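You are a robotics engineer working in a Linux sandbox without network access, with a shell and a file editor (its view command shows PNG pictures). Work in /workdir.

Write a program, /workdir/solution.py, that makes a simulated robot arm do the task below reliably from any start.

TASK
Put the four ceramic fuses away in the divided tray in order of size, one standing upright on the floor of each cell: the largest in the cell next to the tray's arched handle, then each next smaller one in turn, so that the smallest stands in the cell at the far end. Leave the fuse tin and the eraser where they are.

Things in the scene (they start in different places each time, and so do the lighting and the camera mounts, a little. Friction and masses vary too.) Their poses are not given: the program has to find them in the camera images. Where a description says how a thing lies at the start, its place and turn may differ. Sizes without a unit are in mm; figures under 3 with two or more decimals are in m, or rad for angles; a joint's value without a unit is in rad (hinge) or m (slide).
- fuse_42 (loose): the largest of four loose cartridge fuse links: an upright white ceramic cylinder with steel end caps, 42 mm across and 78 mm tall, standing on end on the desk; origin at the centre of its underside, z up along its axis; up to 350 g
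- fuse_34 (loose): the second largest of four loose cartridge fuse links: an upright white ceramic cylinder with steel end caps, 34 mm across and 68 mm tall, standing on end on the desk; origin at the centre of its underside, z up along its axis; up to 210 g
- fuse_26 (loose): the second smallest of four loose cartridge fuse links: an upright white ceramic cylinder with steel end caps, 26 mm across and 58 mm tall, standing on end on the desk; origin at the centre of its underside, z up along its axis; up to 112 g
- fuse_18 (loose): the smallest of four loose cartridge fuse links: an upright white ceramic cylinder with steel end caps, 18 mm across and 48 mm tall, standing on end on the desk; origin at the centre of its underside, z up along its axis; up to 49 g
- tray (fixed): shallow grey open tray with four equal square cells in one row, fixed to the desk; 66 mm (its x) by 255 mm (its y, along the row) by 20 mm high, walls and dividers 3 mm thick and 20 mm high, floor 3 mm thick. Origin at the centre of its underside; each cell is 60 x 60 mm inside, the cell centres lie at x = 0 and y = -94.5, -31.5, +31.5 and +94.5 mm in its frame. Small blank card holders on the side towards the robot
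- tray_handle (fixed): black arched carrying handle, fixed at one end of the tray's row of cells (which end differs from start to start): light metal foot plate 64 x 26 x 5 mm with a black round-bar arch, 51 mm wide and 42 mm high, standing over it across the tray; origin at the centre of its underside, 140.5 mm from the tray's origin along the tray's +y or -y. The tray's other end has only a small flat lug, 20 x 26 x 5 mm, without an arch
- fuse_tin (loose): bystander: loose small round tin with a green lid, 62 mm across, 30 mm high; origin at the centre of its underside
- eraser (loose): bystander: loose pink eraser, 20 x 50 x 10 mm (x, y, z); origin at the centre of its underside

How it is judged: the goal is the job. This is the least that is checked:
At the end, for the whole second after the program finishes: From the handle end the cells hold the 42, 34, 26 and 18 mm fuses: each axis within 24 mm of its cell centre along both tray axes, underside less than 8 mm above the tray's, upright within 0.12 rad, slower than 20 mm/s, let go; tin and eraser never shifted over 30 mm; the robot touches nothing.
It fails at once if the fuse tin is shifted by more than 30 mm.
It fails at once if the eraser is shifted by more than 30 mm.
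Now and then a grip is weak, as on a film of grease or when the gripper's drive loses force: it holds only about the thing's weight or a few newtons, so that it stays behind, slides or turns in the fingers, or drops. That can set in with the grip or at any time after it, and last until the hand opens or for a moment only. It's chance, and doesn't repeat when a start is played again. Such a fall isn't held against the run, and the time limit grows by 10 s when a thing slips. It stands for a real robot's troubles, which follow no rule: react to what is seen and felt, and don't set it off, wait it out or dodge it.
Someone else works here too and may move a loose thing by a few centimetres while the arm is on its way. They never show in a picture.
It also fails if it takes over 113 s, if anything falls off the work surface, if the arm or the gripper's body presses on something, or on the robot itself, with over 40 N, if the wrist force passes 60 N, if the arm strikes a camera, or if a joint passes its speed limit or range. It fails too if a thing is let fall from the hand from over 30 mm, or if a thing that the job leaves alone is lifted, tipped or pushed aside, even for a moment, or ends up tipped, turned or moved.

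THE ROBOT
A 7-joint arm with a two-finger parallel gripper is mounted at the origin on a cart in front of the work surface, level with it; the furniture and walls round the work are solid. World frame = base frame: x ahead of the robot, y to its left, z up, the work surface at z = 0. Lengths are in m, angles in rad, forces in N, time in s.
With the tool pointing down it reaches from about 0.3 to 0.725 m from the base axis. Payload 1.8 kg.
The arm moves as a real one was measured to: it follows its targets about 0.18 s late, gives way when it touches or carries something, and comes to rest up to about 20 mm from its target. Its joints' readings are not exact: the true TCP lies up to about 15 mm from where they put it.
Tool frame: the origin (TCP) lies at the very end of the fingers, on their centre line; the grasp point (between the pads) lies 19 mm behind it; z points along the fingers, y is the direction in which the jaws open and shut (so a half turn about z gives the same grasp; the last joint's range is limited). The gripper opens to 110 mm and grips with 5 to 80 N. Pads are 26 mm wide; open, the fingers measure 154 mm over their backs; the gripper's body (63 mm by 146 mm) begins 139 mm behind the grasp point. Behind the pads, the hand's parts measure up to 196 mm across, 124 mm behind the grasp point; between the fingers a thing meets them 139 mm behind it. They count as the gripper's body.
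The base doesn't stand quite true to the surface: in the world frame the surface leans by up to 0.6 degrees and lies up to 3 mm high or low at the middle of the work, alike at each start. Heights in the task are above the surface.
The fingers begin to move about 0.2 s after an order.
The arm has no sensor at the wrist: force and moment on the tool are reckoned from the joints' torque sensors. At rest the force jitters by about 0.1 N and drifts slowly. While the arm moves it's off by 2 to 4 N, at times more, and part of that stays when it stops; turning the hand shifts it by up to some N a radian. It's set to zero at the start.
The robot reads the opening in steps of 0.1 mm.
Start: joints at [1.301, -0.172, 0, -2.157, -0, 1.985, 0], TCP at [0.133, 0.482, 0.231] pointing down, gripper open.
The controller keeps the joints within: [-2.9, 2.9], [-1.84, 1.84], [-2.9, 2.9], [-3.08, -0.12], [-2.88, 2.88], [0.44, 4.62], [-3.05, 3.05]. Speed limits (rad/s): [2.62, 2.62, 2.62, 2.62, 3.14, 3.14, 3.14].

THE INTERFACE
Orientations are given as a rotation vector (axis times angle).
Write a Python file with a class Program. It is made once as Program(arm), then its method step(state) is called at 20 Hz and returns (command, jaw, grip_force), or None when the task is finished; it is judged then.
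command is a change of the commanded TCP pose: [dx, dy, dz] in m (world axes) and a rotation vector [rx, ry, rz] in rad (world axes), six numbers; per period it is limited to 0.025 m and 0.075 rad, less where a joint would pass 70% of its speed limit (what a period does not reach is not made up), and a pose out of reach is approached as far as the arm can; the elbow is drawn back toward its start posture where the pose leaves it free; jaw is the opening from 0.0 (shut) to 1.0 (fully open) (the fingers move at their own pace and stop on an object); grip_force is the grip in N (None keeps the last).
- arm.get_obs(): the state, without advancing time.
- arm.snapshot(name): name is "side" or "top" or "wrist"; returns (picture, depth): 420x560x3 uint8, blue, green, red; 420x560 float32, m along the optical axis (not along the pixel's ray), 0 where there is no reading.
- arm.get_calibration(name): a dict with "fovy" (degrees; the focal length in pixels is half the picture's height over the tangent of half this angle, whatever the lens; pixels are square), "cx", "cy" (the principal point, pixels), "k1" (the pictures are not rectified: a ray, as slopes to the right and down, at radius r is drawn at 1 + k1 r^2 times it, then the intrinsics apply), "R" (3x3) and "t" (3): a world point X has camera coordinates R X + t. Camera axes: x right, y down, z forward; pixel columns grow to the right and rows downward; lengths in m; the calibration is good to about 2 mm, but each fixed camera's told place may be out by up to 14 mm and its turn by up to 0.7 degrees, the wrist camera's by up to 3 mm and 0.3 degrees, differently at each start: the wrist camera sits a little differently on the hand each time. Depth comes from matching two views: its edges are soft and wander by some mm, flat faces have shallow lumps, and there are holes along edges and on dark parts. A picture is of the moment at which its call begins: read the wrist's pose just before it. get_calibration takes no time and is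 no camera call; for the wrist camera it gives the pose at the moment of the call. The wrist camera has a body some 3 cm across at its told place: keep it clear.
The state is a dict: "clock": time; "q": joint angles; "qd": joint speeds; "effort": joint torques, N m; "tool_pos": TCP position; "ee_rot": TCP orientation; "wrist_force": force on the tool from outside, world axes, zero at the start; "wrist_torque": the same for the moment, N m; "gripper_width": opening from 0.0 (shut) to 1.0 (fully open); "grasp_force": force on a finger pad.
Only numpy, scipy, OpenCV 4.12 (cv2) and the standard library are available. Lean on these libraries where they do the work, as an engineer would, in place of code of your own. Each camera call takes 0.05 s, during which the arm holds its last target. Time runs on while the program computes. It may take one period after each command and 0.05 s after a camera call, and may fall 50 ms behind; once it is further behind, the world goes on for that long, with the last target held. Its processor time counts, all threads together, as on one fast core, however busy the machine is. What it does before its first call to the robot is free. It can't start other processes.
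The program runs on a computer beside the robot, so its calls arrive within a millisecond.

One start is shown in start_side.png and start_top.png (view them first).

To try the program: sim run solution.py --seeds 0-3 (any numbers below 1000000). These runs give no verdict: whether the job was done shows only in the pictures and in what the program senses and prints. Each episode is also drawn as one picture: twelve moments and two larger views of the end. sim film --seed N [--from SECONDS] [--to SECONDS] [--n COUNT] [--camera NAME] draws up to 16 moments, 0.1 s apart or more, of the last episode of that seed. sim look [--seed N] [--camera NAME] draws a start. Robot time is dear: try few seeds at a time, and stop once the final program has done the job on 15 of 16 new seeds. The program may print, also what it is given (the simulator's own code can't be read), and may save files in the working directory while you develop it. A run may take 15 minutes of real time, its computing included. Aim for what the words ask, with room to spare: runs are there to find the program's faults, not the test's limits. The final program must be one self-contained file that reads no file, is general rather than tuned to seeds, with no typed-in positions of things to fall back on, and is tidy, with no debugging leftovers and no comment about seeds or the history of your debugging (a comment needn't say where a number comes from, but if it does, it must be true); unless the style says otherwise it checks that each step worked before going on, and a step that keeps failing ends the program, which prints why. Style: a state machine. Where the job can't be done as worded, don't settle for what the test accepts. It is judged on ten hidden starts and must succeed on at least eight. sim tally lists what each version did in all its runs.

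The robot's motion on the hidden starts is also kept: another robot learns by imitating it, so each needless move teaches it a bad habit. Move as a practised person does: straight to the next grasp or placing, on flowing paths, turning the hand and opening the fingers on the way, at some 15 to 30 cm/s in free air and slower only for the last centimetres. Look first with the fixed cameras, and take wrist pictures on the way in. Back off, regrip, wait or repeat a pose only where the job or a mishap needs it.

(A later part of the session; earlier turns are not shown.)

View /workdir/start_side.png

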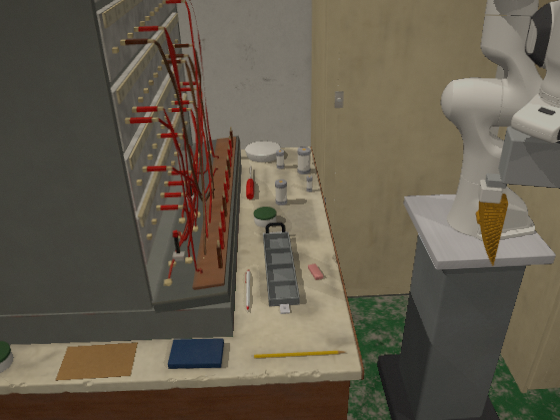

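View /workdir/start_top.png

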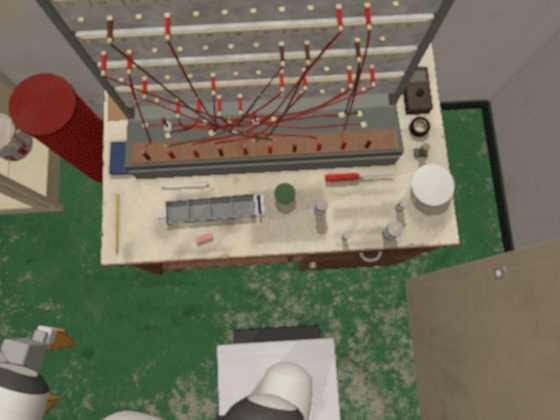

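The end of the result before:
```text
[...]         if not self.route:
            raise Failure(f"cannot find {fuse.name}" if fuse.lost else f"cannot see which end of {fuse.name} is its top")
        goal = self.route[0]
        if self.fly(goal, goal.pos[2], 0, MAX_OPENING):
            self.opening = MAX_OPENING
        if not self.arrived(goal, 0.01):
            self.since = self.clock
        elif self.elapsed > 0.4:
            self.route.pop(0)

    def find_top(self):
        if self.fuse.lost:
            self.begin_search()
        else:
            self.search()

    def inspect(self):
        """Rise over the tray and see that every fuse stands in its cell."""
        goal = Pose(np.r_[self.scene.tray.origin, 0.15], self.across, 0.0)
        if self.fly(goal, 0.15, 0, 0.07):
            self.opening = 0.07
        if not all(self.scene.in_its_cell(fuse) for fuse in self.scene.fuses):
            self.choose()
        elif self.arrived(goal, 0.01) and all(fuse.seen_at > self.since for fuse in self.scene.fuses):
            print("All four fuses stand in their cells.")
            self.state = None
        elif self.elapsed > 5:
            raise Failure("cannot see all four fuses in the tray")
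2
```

```bash
cd /workdir && sed -n 1,480p solution.py
```

```bash
cd /workdir && sed -n 481,900p solution.py
```

```bash
cd /workdir && sed -n 901,1400p solution.py; cat dev/ed.py
```

```text
"""Stand four fuses in the cells of a tray, the largest next to the handle.

The top camera gives a first map of the desk. Wrist pictures taken on the move correct it in
the frame of the arm's own readings, so that the errors of those readings cancel. Places are
(x, y, height above the desk). A state machine (class Program) does the job:

    survey -> choose -> reach -> grip -> carry -> lower -> release -> choose ... -> inspect

with a search state for a fuse that has been dropped or is not where it was thought to be.
"""
from collections import deque, namedtuple
from copy import copy
from functools import lru_cache
from itertools import product

import cv2
import numpy as np
from scipy import ndimage
from scipy.fft import irfft2, rfft2
from scipy.optimize import least_squares
from scipy.spatial.transform import Rotation

# The things.
FUSES = [(0.042, 0.078, 45), (0.034, 0.068, 40), (0.026, 0.058, 35), (0.018, 0.048, 25)]   # across, tall, grip
PITCH = 0.063                       # from one tray wall to the next
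WALL_HEIGHT, FLOOR_HEIGHT = 0.020, 0.003
HANDLE_OFFSET, HANDLE_HEIGHT = 0.1405, 0.042
TALL = 0.09                         # anything higher than this is furniture

# The robot.
PERIOD = 0.05
MAX_OPENING = 0.110
MAX_REACH = 0.75
TIME_LIMIT = 110.0
MAX_TRIES = 8                       # grasps per fuse
BUMP_FORCE = 13.0
JOINT_LOW = np.array([-2.9, -1.84, -2.9, -3.08, -2.88, 0.44, -3.05])
JOINT_HIGH = np.array([2.9, 1.84, 2.9, -0.12, 2.88, 4.62, 3.05])
LINKS = [(0, 0.333, 0), (0, 0, -1), (0, 0.316, 1), (0.0825, 0, 1),   # a, d, alpha / 90 deg
         (-0.0825, 0.384, -1), (0, 0, 1), (0.088, 0, 1)]
TOOL_LENGTH = 0.3483                # from the last link's frame to the TCP

# Motion.
SPEED, CLIMB_SPEED, TURN_SPEED, ACCEL = 0.28, 0.20, 0.9, 0.9
LEVER = 0.15                        # a turn of one radian counts as this much travel
HEADROOM = 0.015                    # over the things that are passed
ALIGNED = 0.012                     # nearer to the goal than this, the way down is known to be free

# The height map covers the arm's workspace.
CELL = 0.003
MAP_ORIGIN = np.array([0.30, -0.60])
MAP_SHAPE = (170, 400)
CLEARANCE_COST = [20, 6, 3, 1.5, 0.6, 0.2, 0]       # of the hand passing 0, 1, 2 ... cells from a thing

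SWING_RADIUS = 0.47                 # paths bow round the base, or the elbow would swing over
LOOKOUT_HEIGHT = 0.16
CAMERA_OFFSET = 0.065

MAX_LEAN = np.radians(56)
ONLY_MOVES = 8                      # cost of a grasp that cannot turn a fallen fuse towards upright

UP = np.array([0.0, 0.0, 1.0])

# A hand pose with level jaws. Pitch leans the hand towards its camera's side.
Pose = namedtuple("Pose", "pos yaw pitch")
# The TCP's offset from the fuse's centre (along its axis, and up), the hand's turn, the spare opening.
Grasp = namedtuple("Grasp", "along rise yaw pitch gap")
# Where the held fuse is set down (None is its cell), the hand's yaw, its quarter turns from upright.
Place = namedtuple("Place", "spot yaw tipped")


class Failure(Exception):
    """The job cannot be carried on."""


def norm(v):
    return float(np.linalg.norm(v))


def capped(v, limit):
    return v * min(1.0, limit / max(norm(v), 1e-9))


def wrapped(angle):
    return (angle + np.pi) % (2 * np.pi) - np.pi


def disc(radius):
    return cv2.getStructuringElement(cv2.MORPH_ELLIPSE, (2 * radius + 1, 2 * radius + 1))


def grown(mask, radius):
    return cv2.dilate(mask.astype(np.uint8), disc(radius)) > 0


def hand_rotation(yaw, pitch):
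    """Rotation matrix of the tool, or a stack of them."""
    angles = np.stack(np.broadcast_arrays(yaw, pitch, np.pi), axis=-1)
    return Rotation.from_euler("ZYX", angles).as_matrix()


@lru_cache(maxsize=64)
def hand_points(opening):
    """Points on the hand's surface in the tool frame, and the air to keep under each."""
    back, across, out, side = np.meshgrid(
        np.r_[0:0.06:0.0075, 0.06:0.15:0.02], np.linspace(-0.013, 0.013, 5), [0, 0.5, 1], [-1, 1])
    fingers = [across, side * (opening / 2 + out * np.minimum(0.003 + 0.45 * back, 0.043)), -back]
    body = np.meshgrid([-0.032, 0, 0.032], np.linspace(-0.073, 0.073, 11), [-0.158, -0.19, -0.22])
    camera = np.meshgrid([0.05, 0.085], [-0.03, 0, 0.03], [-0.2, -0.24])
    turn, back = np.meshgrid(np.linspace(0, 2 * np.pi, 12, endpoint=False), [0.24, 0.29, 0.34])
    wrist = [0.055 * np.cos(turn), 0.055 * np.sin(turn), -back]
    points = np.vstack([np.stack(part, -1).reshape(-1, 3) for part in (fingers, body, camera, wrist)])
    return points, np.minimum(0.001 - 0.1 * points[:, 2], HEADROOM)


def forward_kinematics(q):
    """TCP position, tool rotation and Jacobian."""
    frame, axes, origins = np.eye(4), [], []
    for (a, d, twist), angle in zip(LINKS, q):
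        c, s, level = np.cos(angle), np.sin(angle), 1 - abs(twist)
        frame = frame @ [[c, -s, 0, a], [s * level, c * level, -twist, -d * twist],
                         [s * twist, c * twist, level, d * level], [0, 0, 0, 1]]
        axes.append(frame[:3, 2])
        origins.append(frame[:3, 3])
    pos = frame[:3, 3] + TOOL_LENGTH * frame[:3, 2]
    return pos, frame[:3, :3], np.hstack([np.cross(axes, pos - np.array(origins)), axes]).T


def rehearse(q, start, goal):
    """Whether the move between two poses keeps away from joint limits and singularities."""
    for u in np.minimum(np.arange(1, 21) / 16, 1):
        pos, rot, jacobian = forward_kinematics(q)
        target = Pose(*(a + u * (b - a) for a, b in zip(start, goal)))
        turn = Rotation.from_matrix(hand_rotation(target.yaw, target.pitch) @ rot.T).as_rotvec()
        left, gains, right = np.linalg.svd(jacobian)
        q = q + right[:6].T @ (left.T @ np.r_[target.pos - pos, turn] / gains)
        q = q - 0.1 * q[2] * right[6, 2] * right[6]      # the controller draws the elbow back
        if gains[-1] < 0.09 or min((q - JOINT_LOW).min(), (JOINT_HIGH - q).min()) < 0.12:
            return False
    return True


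class Fuse:
    """What is known of one fuse. Its axis points from its underside to its top."""

    def __init__(self, cell, diameter, length, grip_force):
        self.cell, self.radius, self.length, self.grip_force = cell, diameter / 2, length, grip_force
        self.name = f"the {diameter * 1000:.0f} mm fuse"
        self.centre, self.axis = np.zeros(3), UP
        self.seen_at = None         # when the wrist camera last located it
        self.lost = False
        self.fallen = False         # it may have turned over
        self.ends_known = True
        self.misses = 0
        self.tries = 0

    @property
    def standing(self):
        return abs(self.axis[2]) > 0.995

    @property
    def upright(self):
        return self.axis[2] > 0.995

    @property
    def half_height(self):
        return half_height(self, self.axis)


def half_height(fuse, axis):
    return abs(axis[2]) * fuse.length / 2 + norm(axis[:2]) * fuse.radius


def cylinder_coordinates(points, centre, axis):
    """Distances along the axis and from it."""
    offset = points - centre
    along = offset @ axis
    return along, np.sqrt(np.maximum(np.einsum("...i,...i", offset, offset) - along ** 2, 0))


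def surface_distance(points, fuse, centre, axis):
    """How far points lie outside the fuse; negative inside it."""
    along, radial = cylinder_coordinates(points, centre, axis)
    return np.maximum(abs(along) - fuse.length / 2, radial - fuse.radius)


def cylinder_points(fuse, centre, axis, count=(3, 12)):
    """Points on rings round the fuse."""
    first = np.cross(axis, np.eye(3)[np.argmin(abs(axis))])
    first /= norm(first)
    along, turn = (g.reshape(-1, 1) for g in np.meshgrid(
        np.linspace(-0.5, 0.5, count[0]), np.linspace(0, 2 * np.pi, count[1], endpoint=False)))
    return centre + along * fuse.length * axis + fuse.radius * (
        np.cos(turn) * first + np.sin(turn) * np.cross(axis, first))


class Camera:
    """Takes pictures and turns them into views, using every stride-th pixel."""

    def __init__(self, arm, name, stride):
        self.arm, self.name, self.stride = arm, name, stride
        cal = arm.get_calibration(name)
        self.focal = 210 / np.tan(np.radians(cal["fovy"]) / 2)
        self.matrix = np.array([[self.focal, 0, cal["cx"]], [0, self.focal, cal["cy"]], [0, 0, 1]])
        self.distortion = np.array([cal["k1"], 0, 0, 0])
        pixels = np.dstack(np.meshgrid(np.arange(0., 560, stride), np.arange(0., 420, stride)))
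        slopes = cv2.undistortPoints(pixels.reshape(-1, 1, 2), self.matrix, self.distortion)
        self.rays = np.dstack([slopes.reshape(pixels.shape), np.ones(pixels.shape[:2])]).astype(np.float32)

    def look(self):
        cal = self.arm.get_calibration(self.name)
        return View(self, cal, *self.arm.snapshot(self.name))


class View:
    """One picture as a grid of points."""

    def __init__(self, camera, cal, image, depth):
        self.camera, self.image = camera, image
        self.rot, self.shift = np.asarray(cal["R"]), np.asarray(cal["t"])
        self.eye = -self.rot.T @ self.shift
        self.depth = np.ascontiguousarray(cv2.medianBlur(depth, 3)[::camera.stride, ::camera.stride])
        self.points = cv2.transform(camera.rays * self.depth[..., None], np.c_[self.rot.T, self.eye])
        self.valid = self.depth > 0
        self.hidden = np.zeros_like(self.valid)
        self.hidden[[0, -1]] = self.hidden[:, [0, -1]] = True
        self.step = cv2.morphologyEx(self.depth, cv2.MORPH_GRADIENT, np.ones((3, 3)))
        self.plane = np.zeros(3)

    def hide(self, mask):
        self.hidden |= grown(mask, 3)
        self.valid &= ~self.hidden

    def level(self, band):
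        """Fit the desk's plane and refer heights to it. False if too little of it shows."""
        points = self.points[::3, ::3][self.valid[::3, ::3]].astype(float)
        points = points[(abs(points[:, 2]) < 0.04) & (points[:, 0] > MAP_ORIGIN[0])
                        & (np.hypot(points[:, 0], points[:, 1]) < MAX_REACH)]
        if len(points) < 300:
            return False
        terms = np.c_[points[:, :2], np.ones(len(points))]
        error = points[:, 2] - np.median(points[:, 2])
        for width in band * np.array([5, 3, 2, 1.5, 1, 1, 1]):
            near = abs(error) < width
            if near.sum() < 200:
                return False
            self.plane = np.linalg.lstsq(terms[near], points[near, 2], rcond=None)[0]
            error = points[:, 2] - terms @ self.plane
        self.points[..., 2] -= self.desk_z(self.points)
        return True

    @property
    def height(self):
        return self.points[..., 2]

    def desk_z(self, place):
        return place[..., 0] * self.plane[0] + place[..., 1] * self.plane[1] + self.plane[2]

    def project(self, places):
        """Rows and columns of places in the full picture, and their depths."""
        local = (places + np.outer(self.desk_z(places), UP)) @ self.rot.T + self.shift
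        pixels = cv2.projectPoints(local, np.zeros(3), np.zeros(3), self.camera.matrix,
                                   self.camera.distortion)[0].reshape(-1, 2)
        columns, rows = np.rint(np.clip(pixels, 0, [559, 419])).astype(int).T
        return rows, columns, local[:, 2]

    def depth_behind(self, places):
        """How far behind each place the surface seen there lies; NaN where it cannot be told."""
        rows, columns, depths = self.project(np.atleast_2d(places))
        pixels = rows // self.camera.stride, columns // self.camera.stride
        return np.where(self.valid[pixels], self.depth[pixels] - depths, np.nan)

    def shows_dot(self, fuse, centre, outward):
        """Whether an end face bears the top's yellow dot; None if that cannot be told from here."""
        face = centre + outward * fuse.length / 2
        facing = (self.eye - face) @ outward / norm(self.eye - face)
        if facing < 0.2 or not self.depth_behind(face)[0] > -0.8 * fuse.radius:
            return None
        middle = self.valid & (np.linalg.norm(self.points - face.astype(np.float32), axis=-1) < 0.6 * fuse.radius)
        if middle.sum() < 3:
            return None
        body = self.valid & (surface_distance(self.points, fuse, centre, outward) < 0.001)
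        if self.blueness(middle).min() < 0.76 * np.median(self.blueness(body | middle)):
            return True
        return False if facing > 0.33 else None

    def blueness(self, mask):
        """Blue against red and green at the picture's pixels under a mask."""
        stride = self.camera.stride
        blue, green, red = self.image[mask.repeat(stride, 0).repeat(stride, 1)].T.astype(float)
        return (blue + 5) / (np.minimum(red, green) + 5)

    def blobs(self, mask, min_pixels):
        count, labels, stats, _ = cv2.connectedComponentsWithStats(mask.astype(np.uint8))
        return [labels == i for i in range(1, count) if stats[i, cv2.CC_STAT_AREA] >= min_pixels]

    def find_standing(self, fuse):
        """Centres of whatever looks like this fuse on end, each with whether all its top shows."""
        band = self.valid & (abs(self.height - fuse.length - FLOOR_HEIGHT / 2) < 0.0045)
        band = cv2.morphologyEx(band.astype(np.uint8), cv2.MORPH_OPEN, disc(1))
        higher = self.valid & (self.height > fuse.length + 0.009)
        found = []
        for blob in self.blobs(band, 20):
            points = self.points[blob]
            middle = points[:, :2].mean(0).astype(float)
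            pixel = np.median(self.depth[blob]) * self.camera.stride / self.camera.focal
            share = len(points) * pixel ** 2 / (np.pi * fuse.radius ** 2)
            if not 0.25 < share < 1.5 or norm(middle) > MAX_REACH:
                continue
            if np.linalg.norm(points[:, :2] - middle, axis=1).max() > 1.15 * fuse.radius + 0.003:
                continue
            if points[:, 2].std() > 0.002 or (grown(blob, 2) & higher).any():
                continue
            cut = blob & grown(self.hidden, 1)
            if cut.any():
                rim = self.points[blob & grown(~blob, 1) & ~cut][:, :2]
                if len(rim) < 10:
                    continue
                radius = fuse.radius - pixel / 2
                middle = least_squares(lambda c: np.linalg.norm(rim - c, axis=1) - radius, middle).x
            elif share < 0.6:
                continue
            top = np.median(points[:, 2])
            found.append((np.r_[middle, top - fuse.length / 2], not cut.any()))
        return found

    def find_lying(self, fuse, mask):
        """Centre and axis of this fuse lying or leaning among the masked points, or None."""
        fits = []
        for blob in self.blobs(mask, 40):
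            points = self.points[blob].astype(float)
            points = points[::len(points) // 200 + 1]
            middle = points.mean(0)
            directions = np.linalg.svd(points - middle, full_matrices=False)[2]
            long, wide = np.ptp(points @ directions[:2].T, axis=0)
            if not (1.4 * fuse.radius < long < 1.35 * fuse.length and fuse.radius < wide < 3 * fuse.radius):
                continue
            guesses = [(middle - 0.8 * fuse.radius * UP, directions[0])]
            crest = points[points[:, 2].argmax()]
            if crest[2] > 2 * fuse.radius + 0.02:
                face = points[points[:, 2] > crest[2] - 0.8 * fuse.radius]
                normal = np.linalg.svd(face - face.mean(0), full_matrices=False)[2][-1]
                normal *= np.sign(normal[2])
                guesses.append((face.mean(0) - normal * fuse.length / 2, normal))
            fits += [self.fit_fuse(fuse, points, *guess) for guess in guesses]
        fits = [fit for fit in fits if fit is not None]
        return min(fits, key=lambda fit: fit[0])[1:] if fits else None

    def fit_fuse(self, fuse, points, centre, axis):
        """Misfit, centre and axis of the fuse fitted to a blob; None if the picture belies it."""
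        def model(x):
            return centre + x[:3], (axis + x[3:]) / norm(axis + x[3:])

        fit = least_squares(lambda x: np.r_[surface_distance(points, fuse, *model(x)), x[:3] / 100, x[3:] / 1000],
                            np.zeros(6), loss="cauchy", f_scale=0.001, x_scale=[0.01] * 3 + [0.2] * 3,
                            max_nfev=15, ftol=1e-3)
        centre, axis = model(fit.x)
        misfit = np.percentile(abs(fit.fun), 70)
        if misfit > 0.0015 or not -0.003 < centre[2] - half_height(fuse, axis) < 0.035 or abs(axis[2]) > 0.995:
            return None
        if abs(axis[2]) < 0.5:      # the ends hardly show, so centre it on its side
            along = (points[abs(fit.fun[:len(points)]) < 0.002] - centre) @ axis
            if not -0.012 < np.ptp(along) - fuse.length:
                return None
            centre = centre + axis * (along.min() + along.max()) / 2
        behind = self.depth_behind(centre + 0.7 * (cylinder_points(fuse, centre, axis, (5, 8)) - centre))
        if np.isnan(behind).mean() > 0.3 or (behind > 0.003).mean() > 0.1:
            return None
        return misfit, centre, axis


def map_index(places):
    cells = np.rint((places[..., :2] - MAP_ORIGIN) / CELL).astype(int)
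    return (np.clip(cells[..., 0], 0, MAP_SHAPE[0] - 1), np.clip(cells[..., 1], 0, MAP_SHAPE[1] - 1))


def rasterise(points):
    """The highest point in each map cell; -inf where there is none."""
    grid = np.full(MAP_SHAPE, -np.inf, np.float32)
    np.maximum.at(grid, map_index(points), points[:, 2].astype(np.float32))
    grid[[0, -1]] = grid[:, [0, -1]] = -np.inf
    return grid


def footprint(fuse, margin):
    """Mask of the map cells under a fuse."""
    rows, columns = map_index(cylinder_points(fuse, fuse.centre, fuse.axis))
    mask = np.zeros(MAP_SHAPE, np.uint8)
    cv2.fillConvexPoly(mask, cv2.convexHull(np.c_[columns, rows].astype(np.int32)), 1)
    return grown(mask, margin)


class Tray:
    """The tray's pose. Its own y runs along the row, towards the handle."""

    def __init__(self, origin, angle):
        self.origin, self.angle = np.asarray(origin, float), angle

    @property
    def axes(self):
        c, s = np.cos(self.angle), np.sin(self.angle)
        return np.array([[c, s], [-s, c]])

    def to_world(self, local):
        return self.origin + np.asarray(local) @ self.axes

    def to_local(self, places):
        return (places[..., :2] - self.origin) @ self.axes.T

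    def cell(self, index):
        return self.to_world([0, (1.5 - index) * PITCH])

    def wall_points(self):
        along, across = np.linspace(-2, 2, 171), np.linspace(-0.5, 0.5, 43)
        lines = [np.c_[np.full(171, x), along] for x in (-0.5, 0.5)]
        lines += [np.c_[across, np.full(43, y)] for y in range(-2, 3)]
        return self.to_world(PITCH * np.vstack(lines))

    def wall_distance(self, places):
        x, y = np.moveaxis(self.to_local(places), -1, 0)
        beside = abs(x) - PITCH / 2
        to_side = np.hypot(beside, np.maximum(abs(y) - 2 * PITCH, 0))
        to_divider = np.hypot(np.maximum(beside, 0), y - PITCH * np.clip(np.rint(y / PITCH), -2, 2))
        return np.minimum(to_side, to_divider)

    def arch_points(self, end):
        x, y = np.meshgrid(np.linspace(-0.025, 0.025, 21), np.linspace(-0.005, 0.005, 5))
        return self.to_world(np.dstack([x, y + end * HANDLE_OFFSET]))

    def arch_height(self, grid, end):
        return np.median(grid[map_index(self.arch_points(end))].max(0))

    @staticmethod
    def match(grid, angles, allowed=True):
        """The pose at which the pattern of the walls best fits the ridges of a height map."""
        ridges = cv2.morphologyEx(np.clip(grid, 0, WALL_HEIGHT), cv2.MORPH_TOPHAT, disc(4))
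        spectrum = rfft2(cv2.GaussianBlur(ridges, (0, 0), 1) - cv2.GaussianBlur(ridges, (0, 0), 4))
        best, best_score = None, 0
        for angle in angles:
            pattern = np.zeros(MAP_SHAPE, np.float32)
            np.add.at(pattern, tuple(np.rint(Tray([0, 0], angle).wall_points() / CELL).astype(int).T), 1)
            scores = irfft2(spectrum * rfft2(pattern).conj(), MAP_SHAPE) * allowed
            _, score, _, (column, row) = cv2.minMaxLoc(scores)
            if score > best_score:
                best, best_score = Tray(MAP_ORIGIN + CELL * np.array([row, column]), angle), score
        return best

    def refine(self, points, lowest):
        """Move the pose onto the tops of the walls; directions that do not show stay as they are."""
        points = points[(points[:, 2] > lowest) & (points[:, 2] < WALL_HEIGHT + 0.004)]
        points = points[self.wall_distance(points) < 0.008]
        if len(points) < 60:
            return False
        points = points[::len(points) // 400 + 1].astype(float)

        def error(x):
            moved = Tray(self.origin + x[:2], self.angle + x[2])
            return np.r_[moved.wall_distance(points), x * [1, 1, 0.5]]

        x = least_squares(error, np.zeros(3), loss="soft_l1", f_scale=0.002,
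                          x_scale=[0.01, 0.01, 0.1], max_nfev=8).x
        self.origin, self.angle = self.origin + x[:2], self.angle + x[2]
        return True


class Scene:
    """The fuses, the tray and a height map of everything else."""

    def __init__(self, view):
        if not view.level(band=0.003):
            raise Failure("the top camera does not show the desk")
        self.fuses = [Fuse(cell, *kind) for cell, kind in enumerate(FUSES)]
        self.spot_fuses(view)
        everything = cv2.morphologyEx(rasterise(view.points[view.valid]), cv2.MORPH_CLOSE, disc(1))
        self.desk = cv2.morphologyEx((everything > -0.01).astype(np.uint8), cv2.MORPH_CLOSE, disc(8))
        solid = view.valid & ((view.step < 0.025) | (view.height > TALL))
        self.overview = cv2.morphologyEx(np.maximum(rasterise(view.points[solid]), 0), cv2.MORPH_CLOSE, disc(1))
        for fuse in self.fuses:
            self.overview[footprint(fuse, 4) & (self.overview < TALL)] = 0
        self.spot_tray(view)
```

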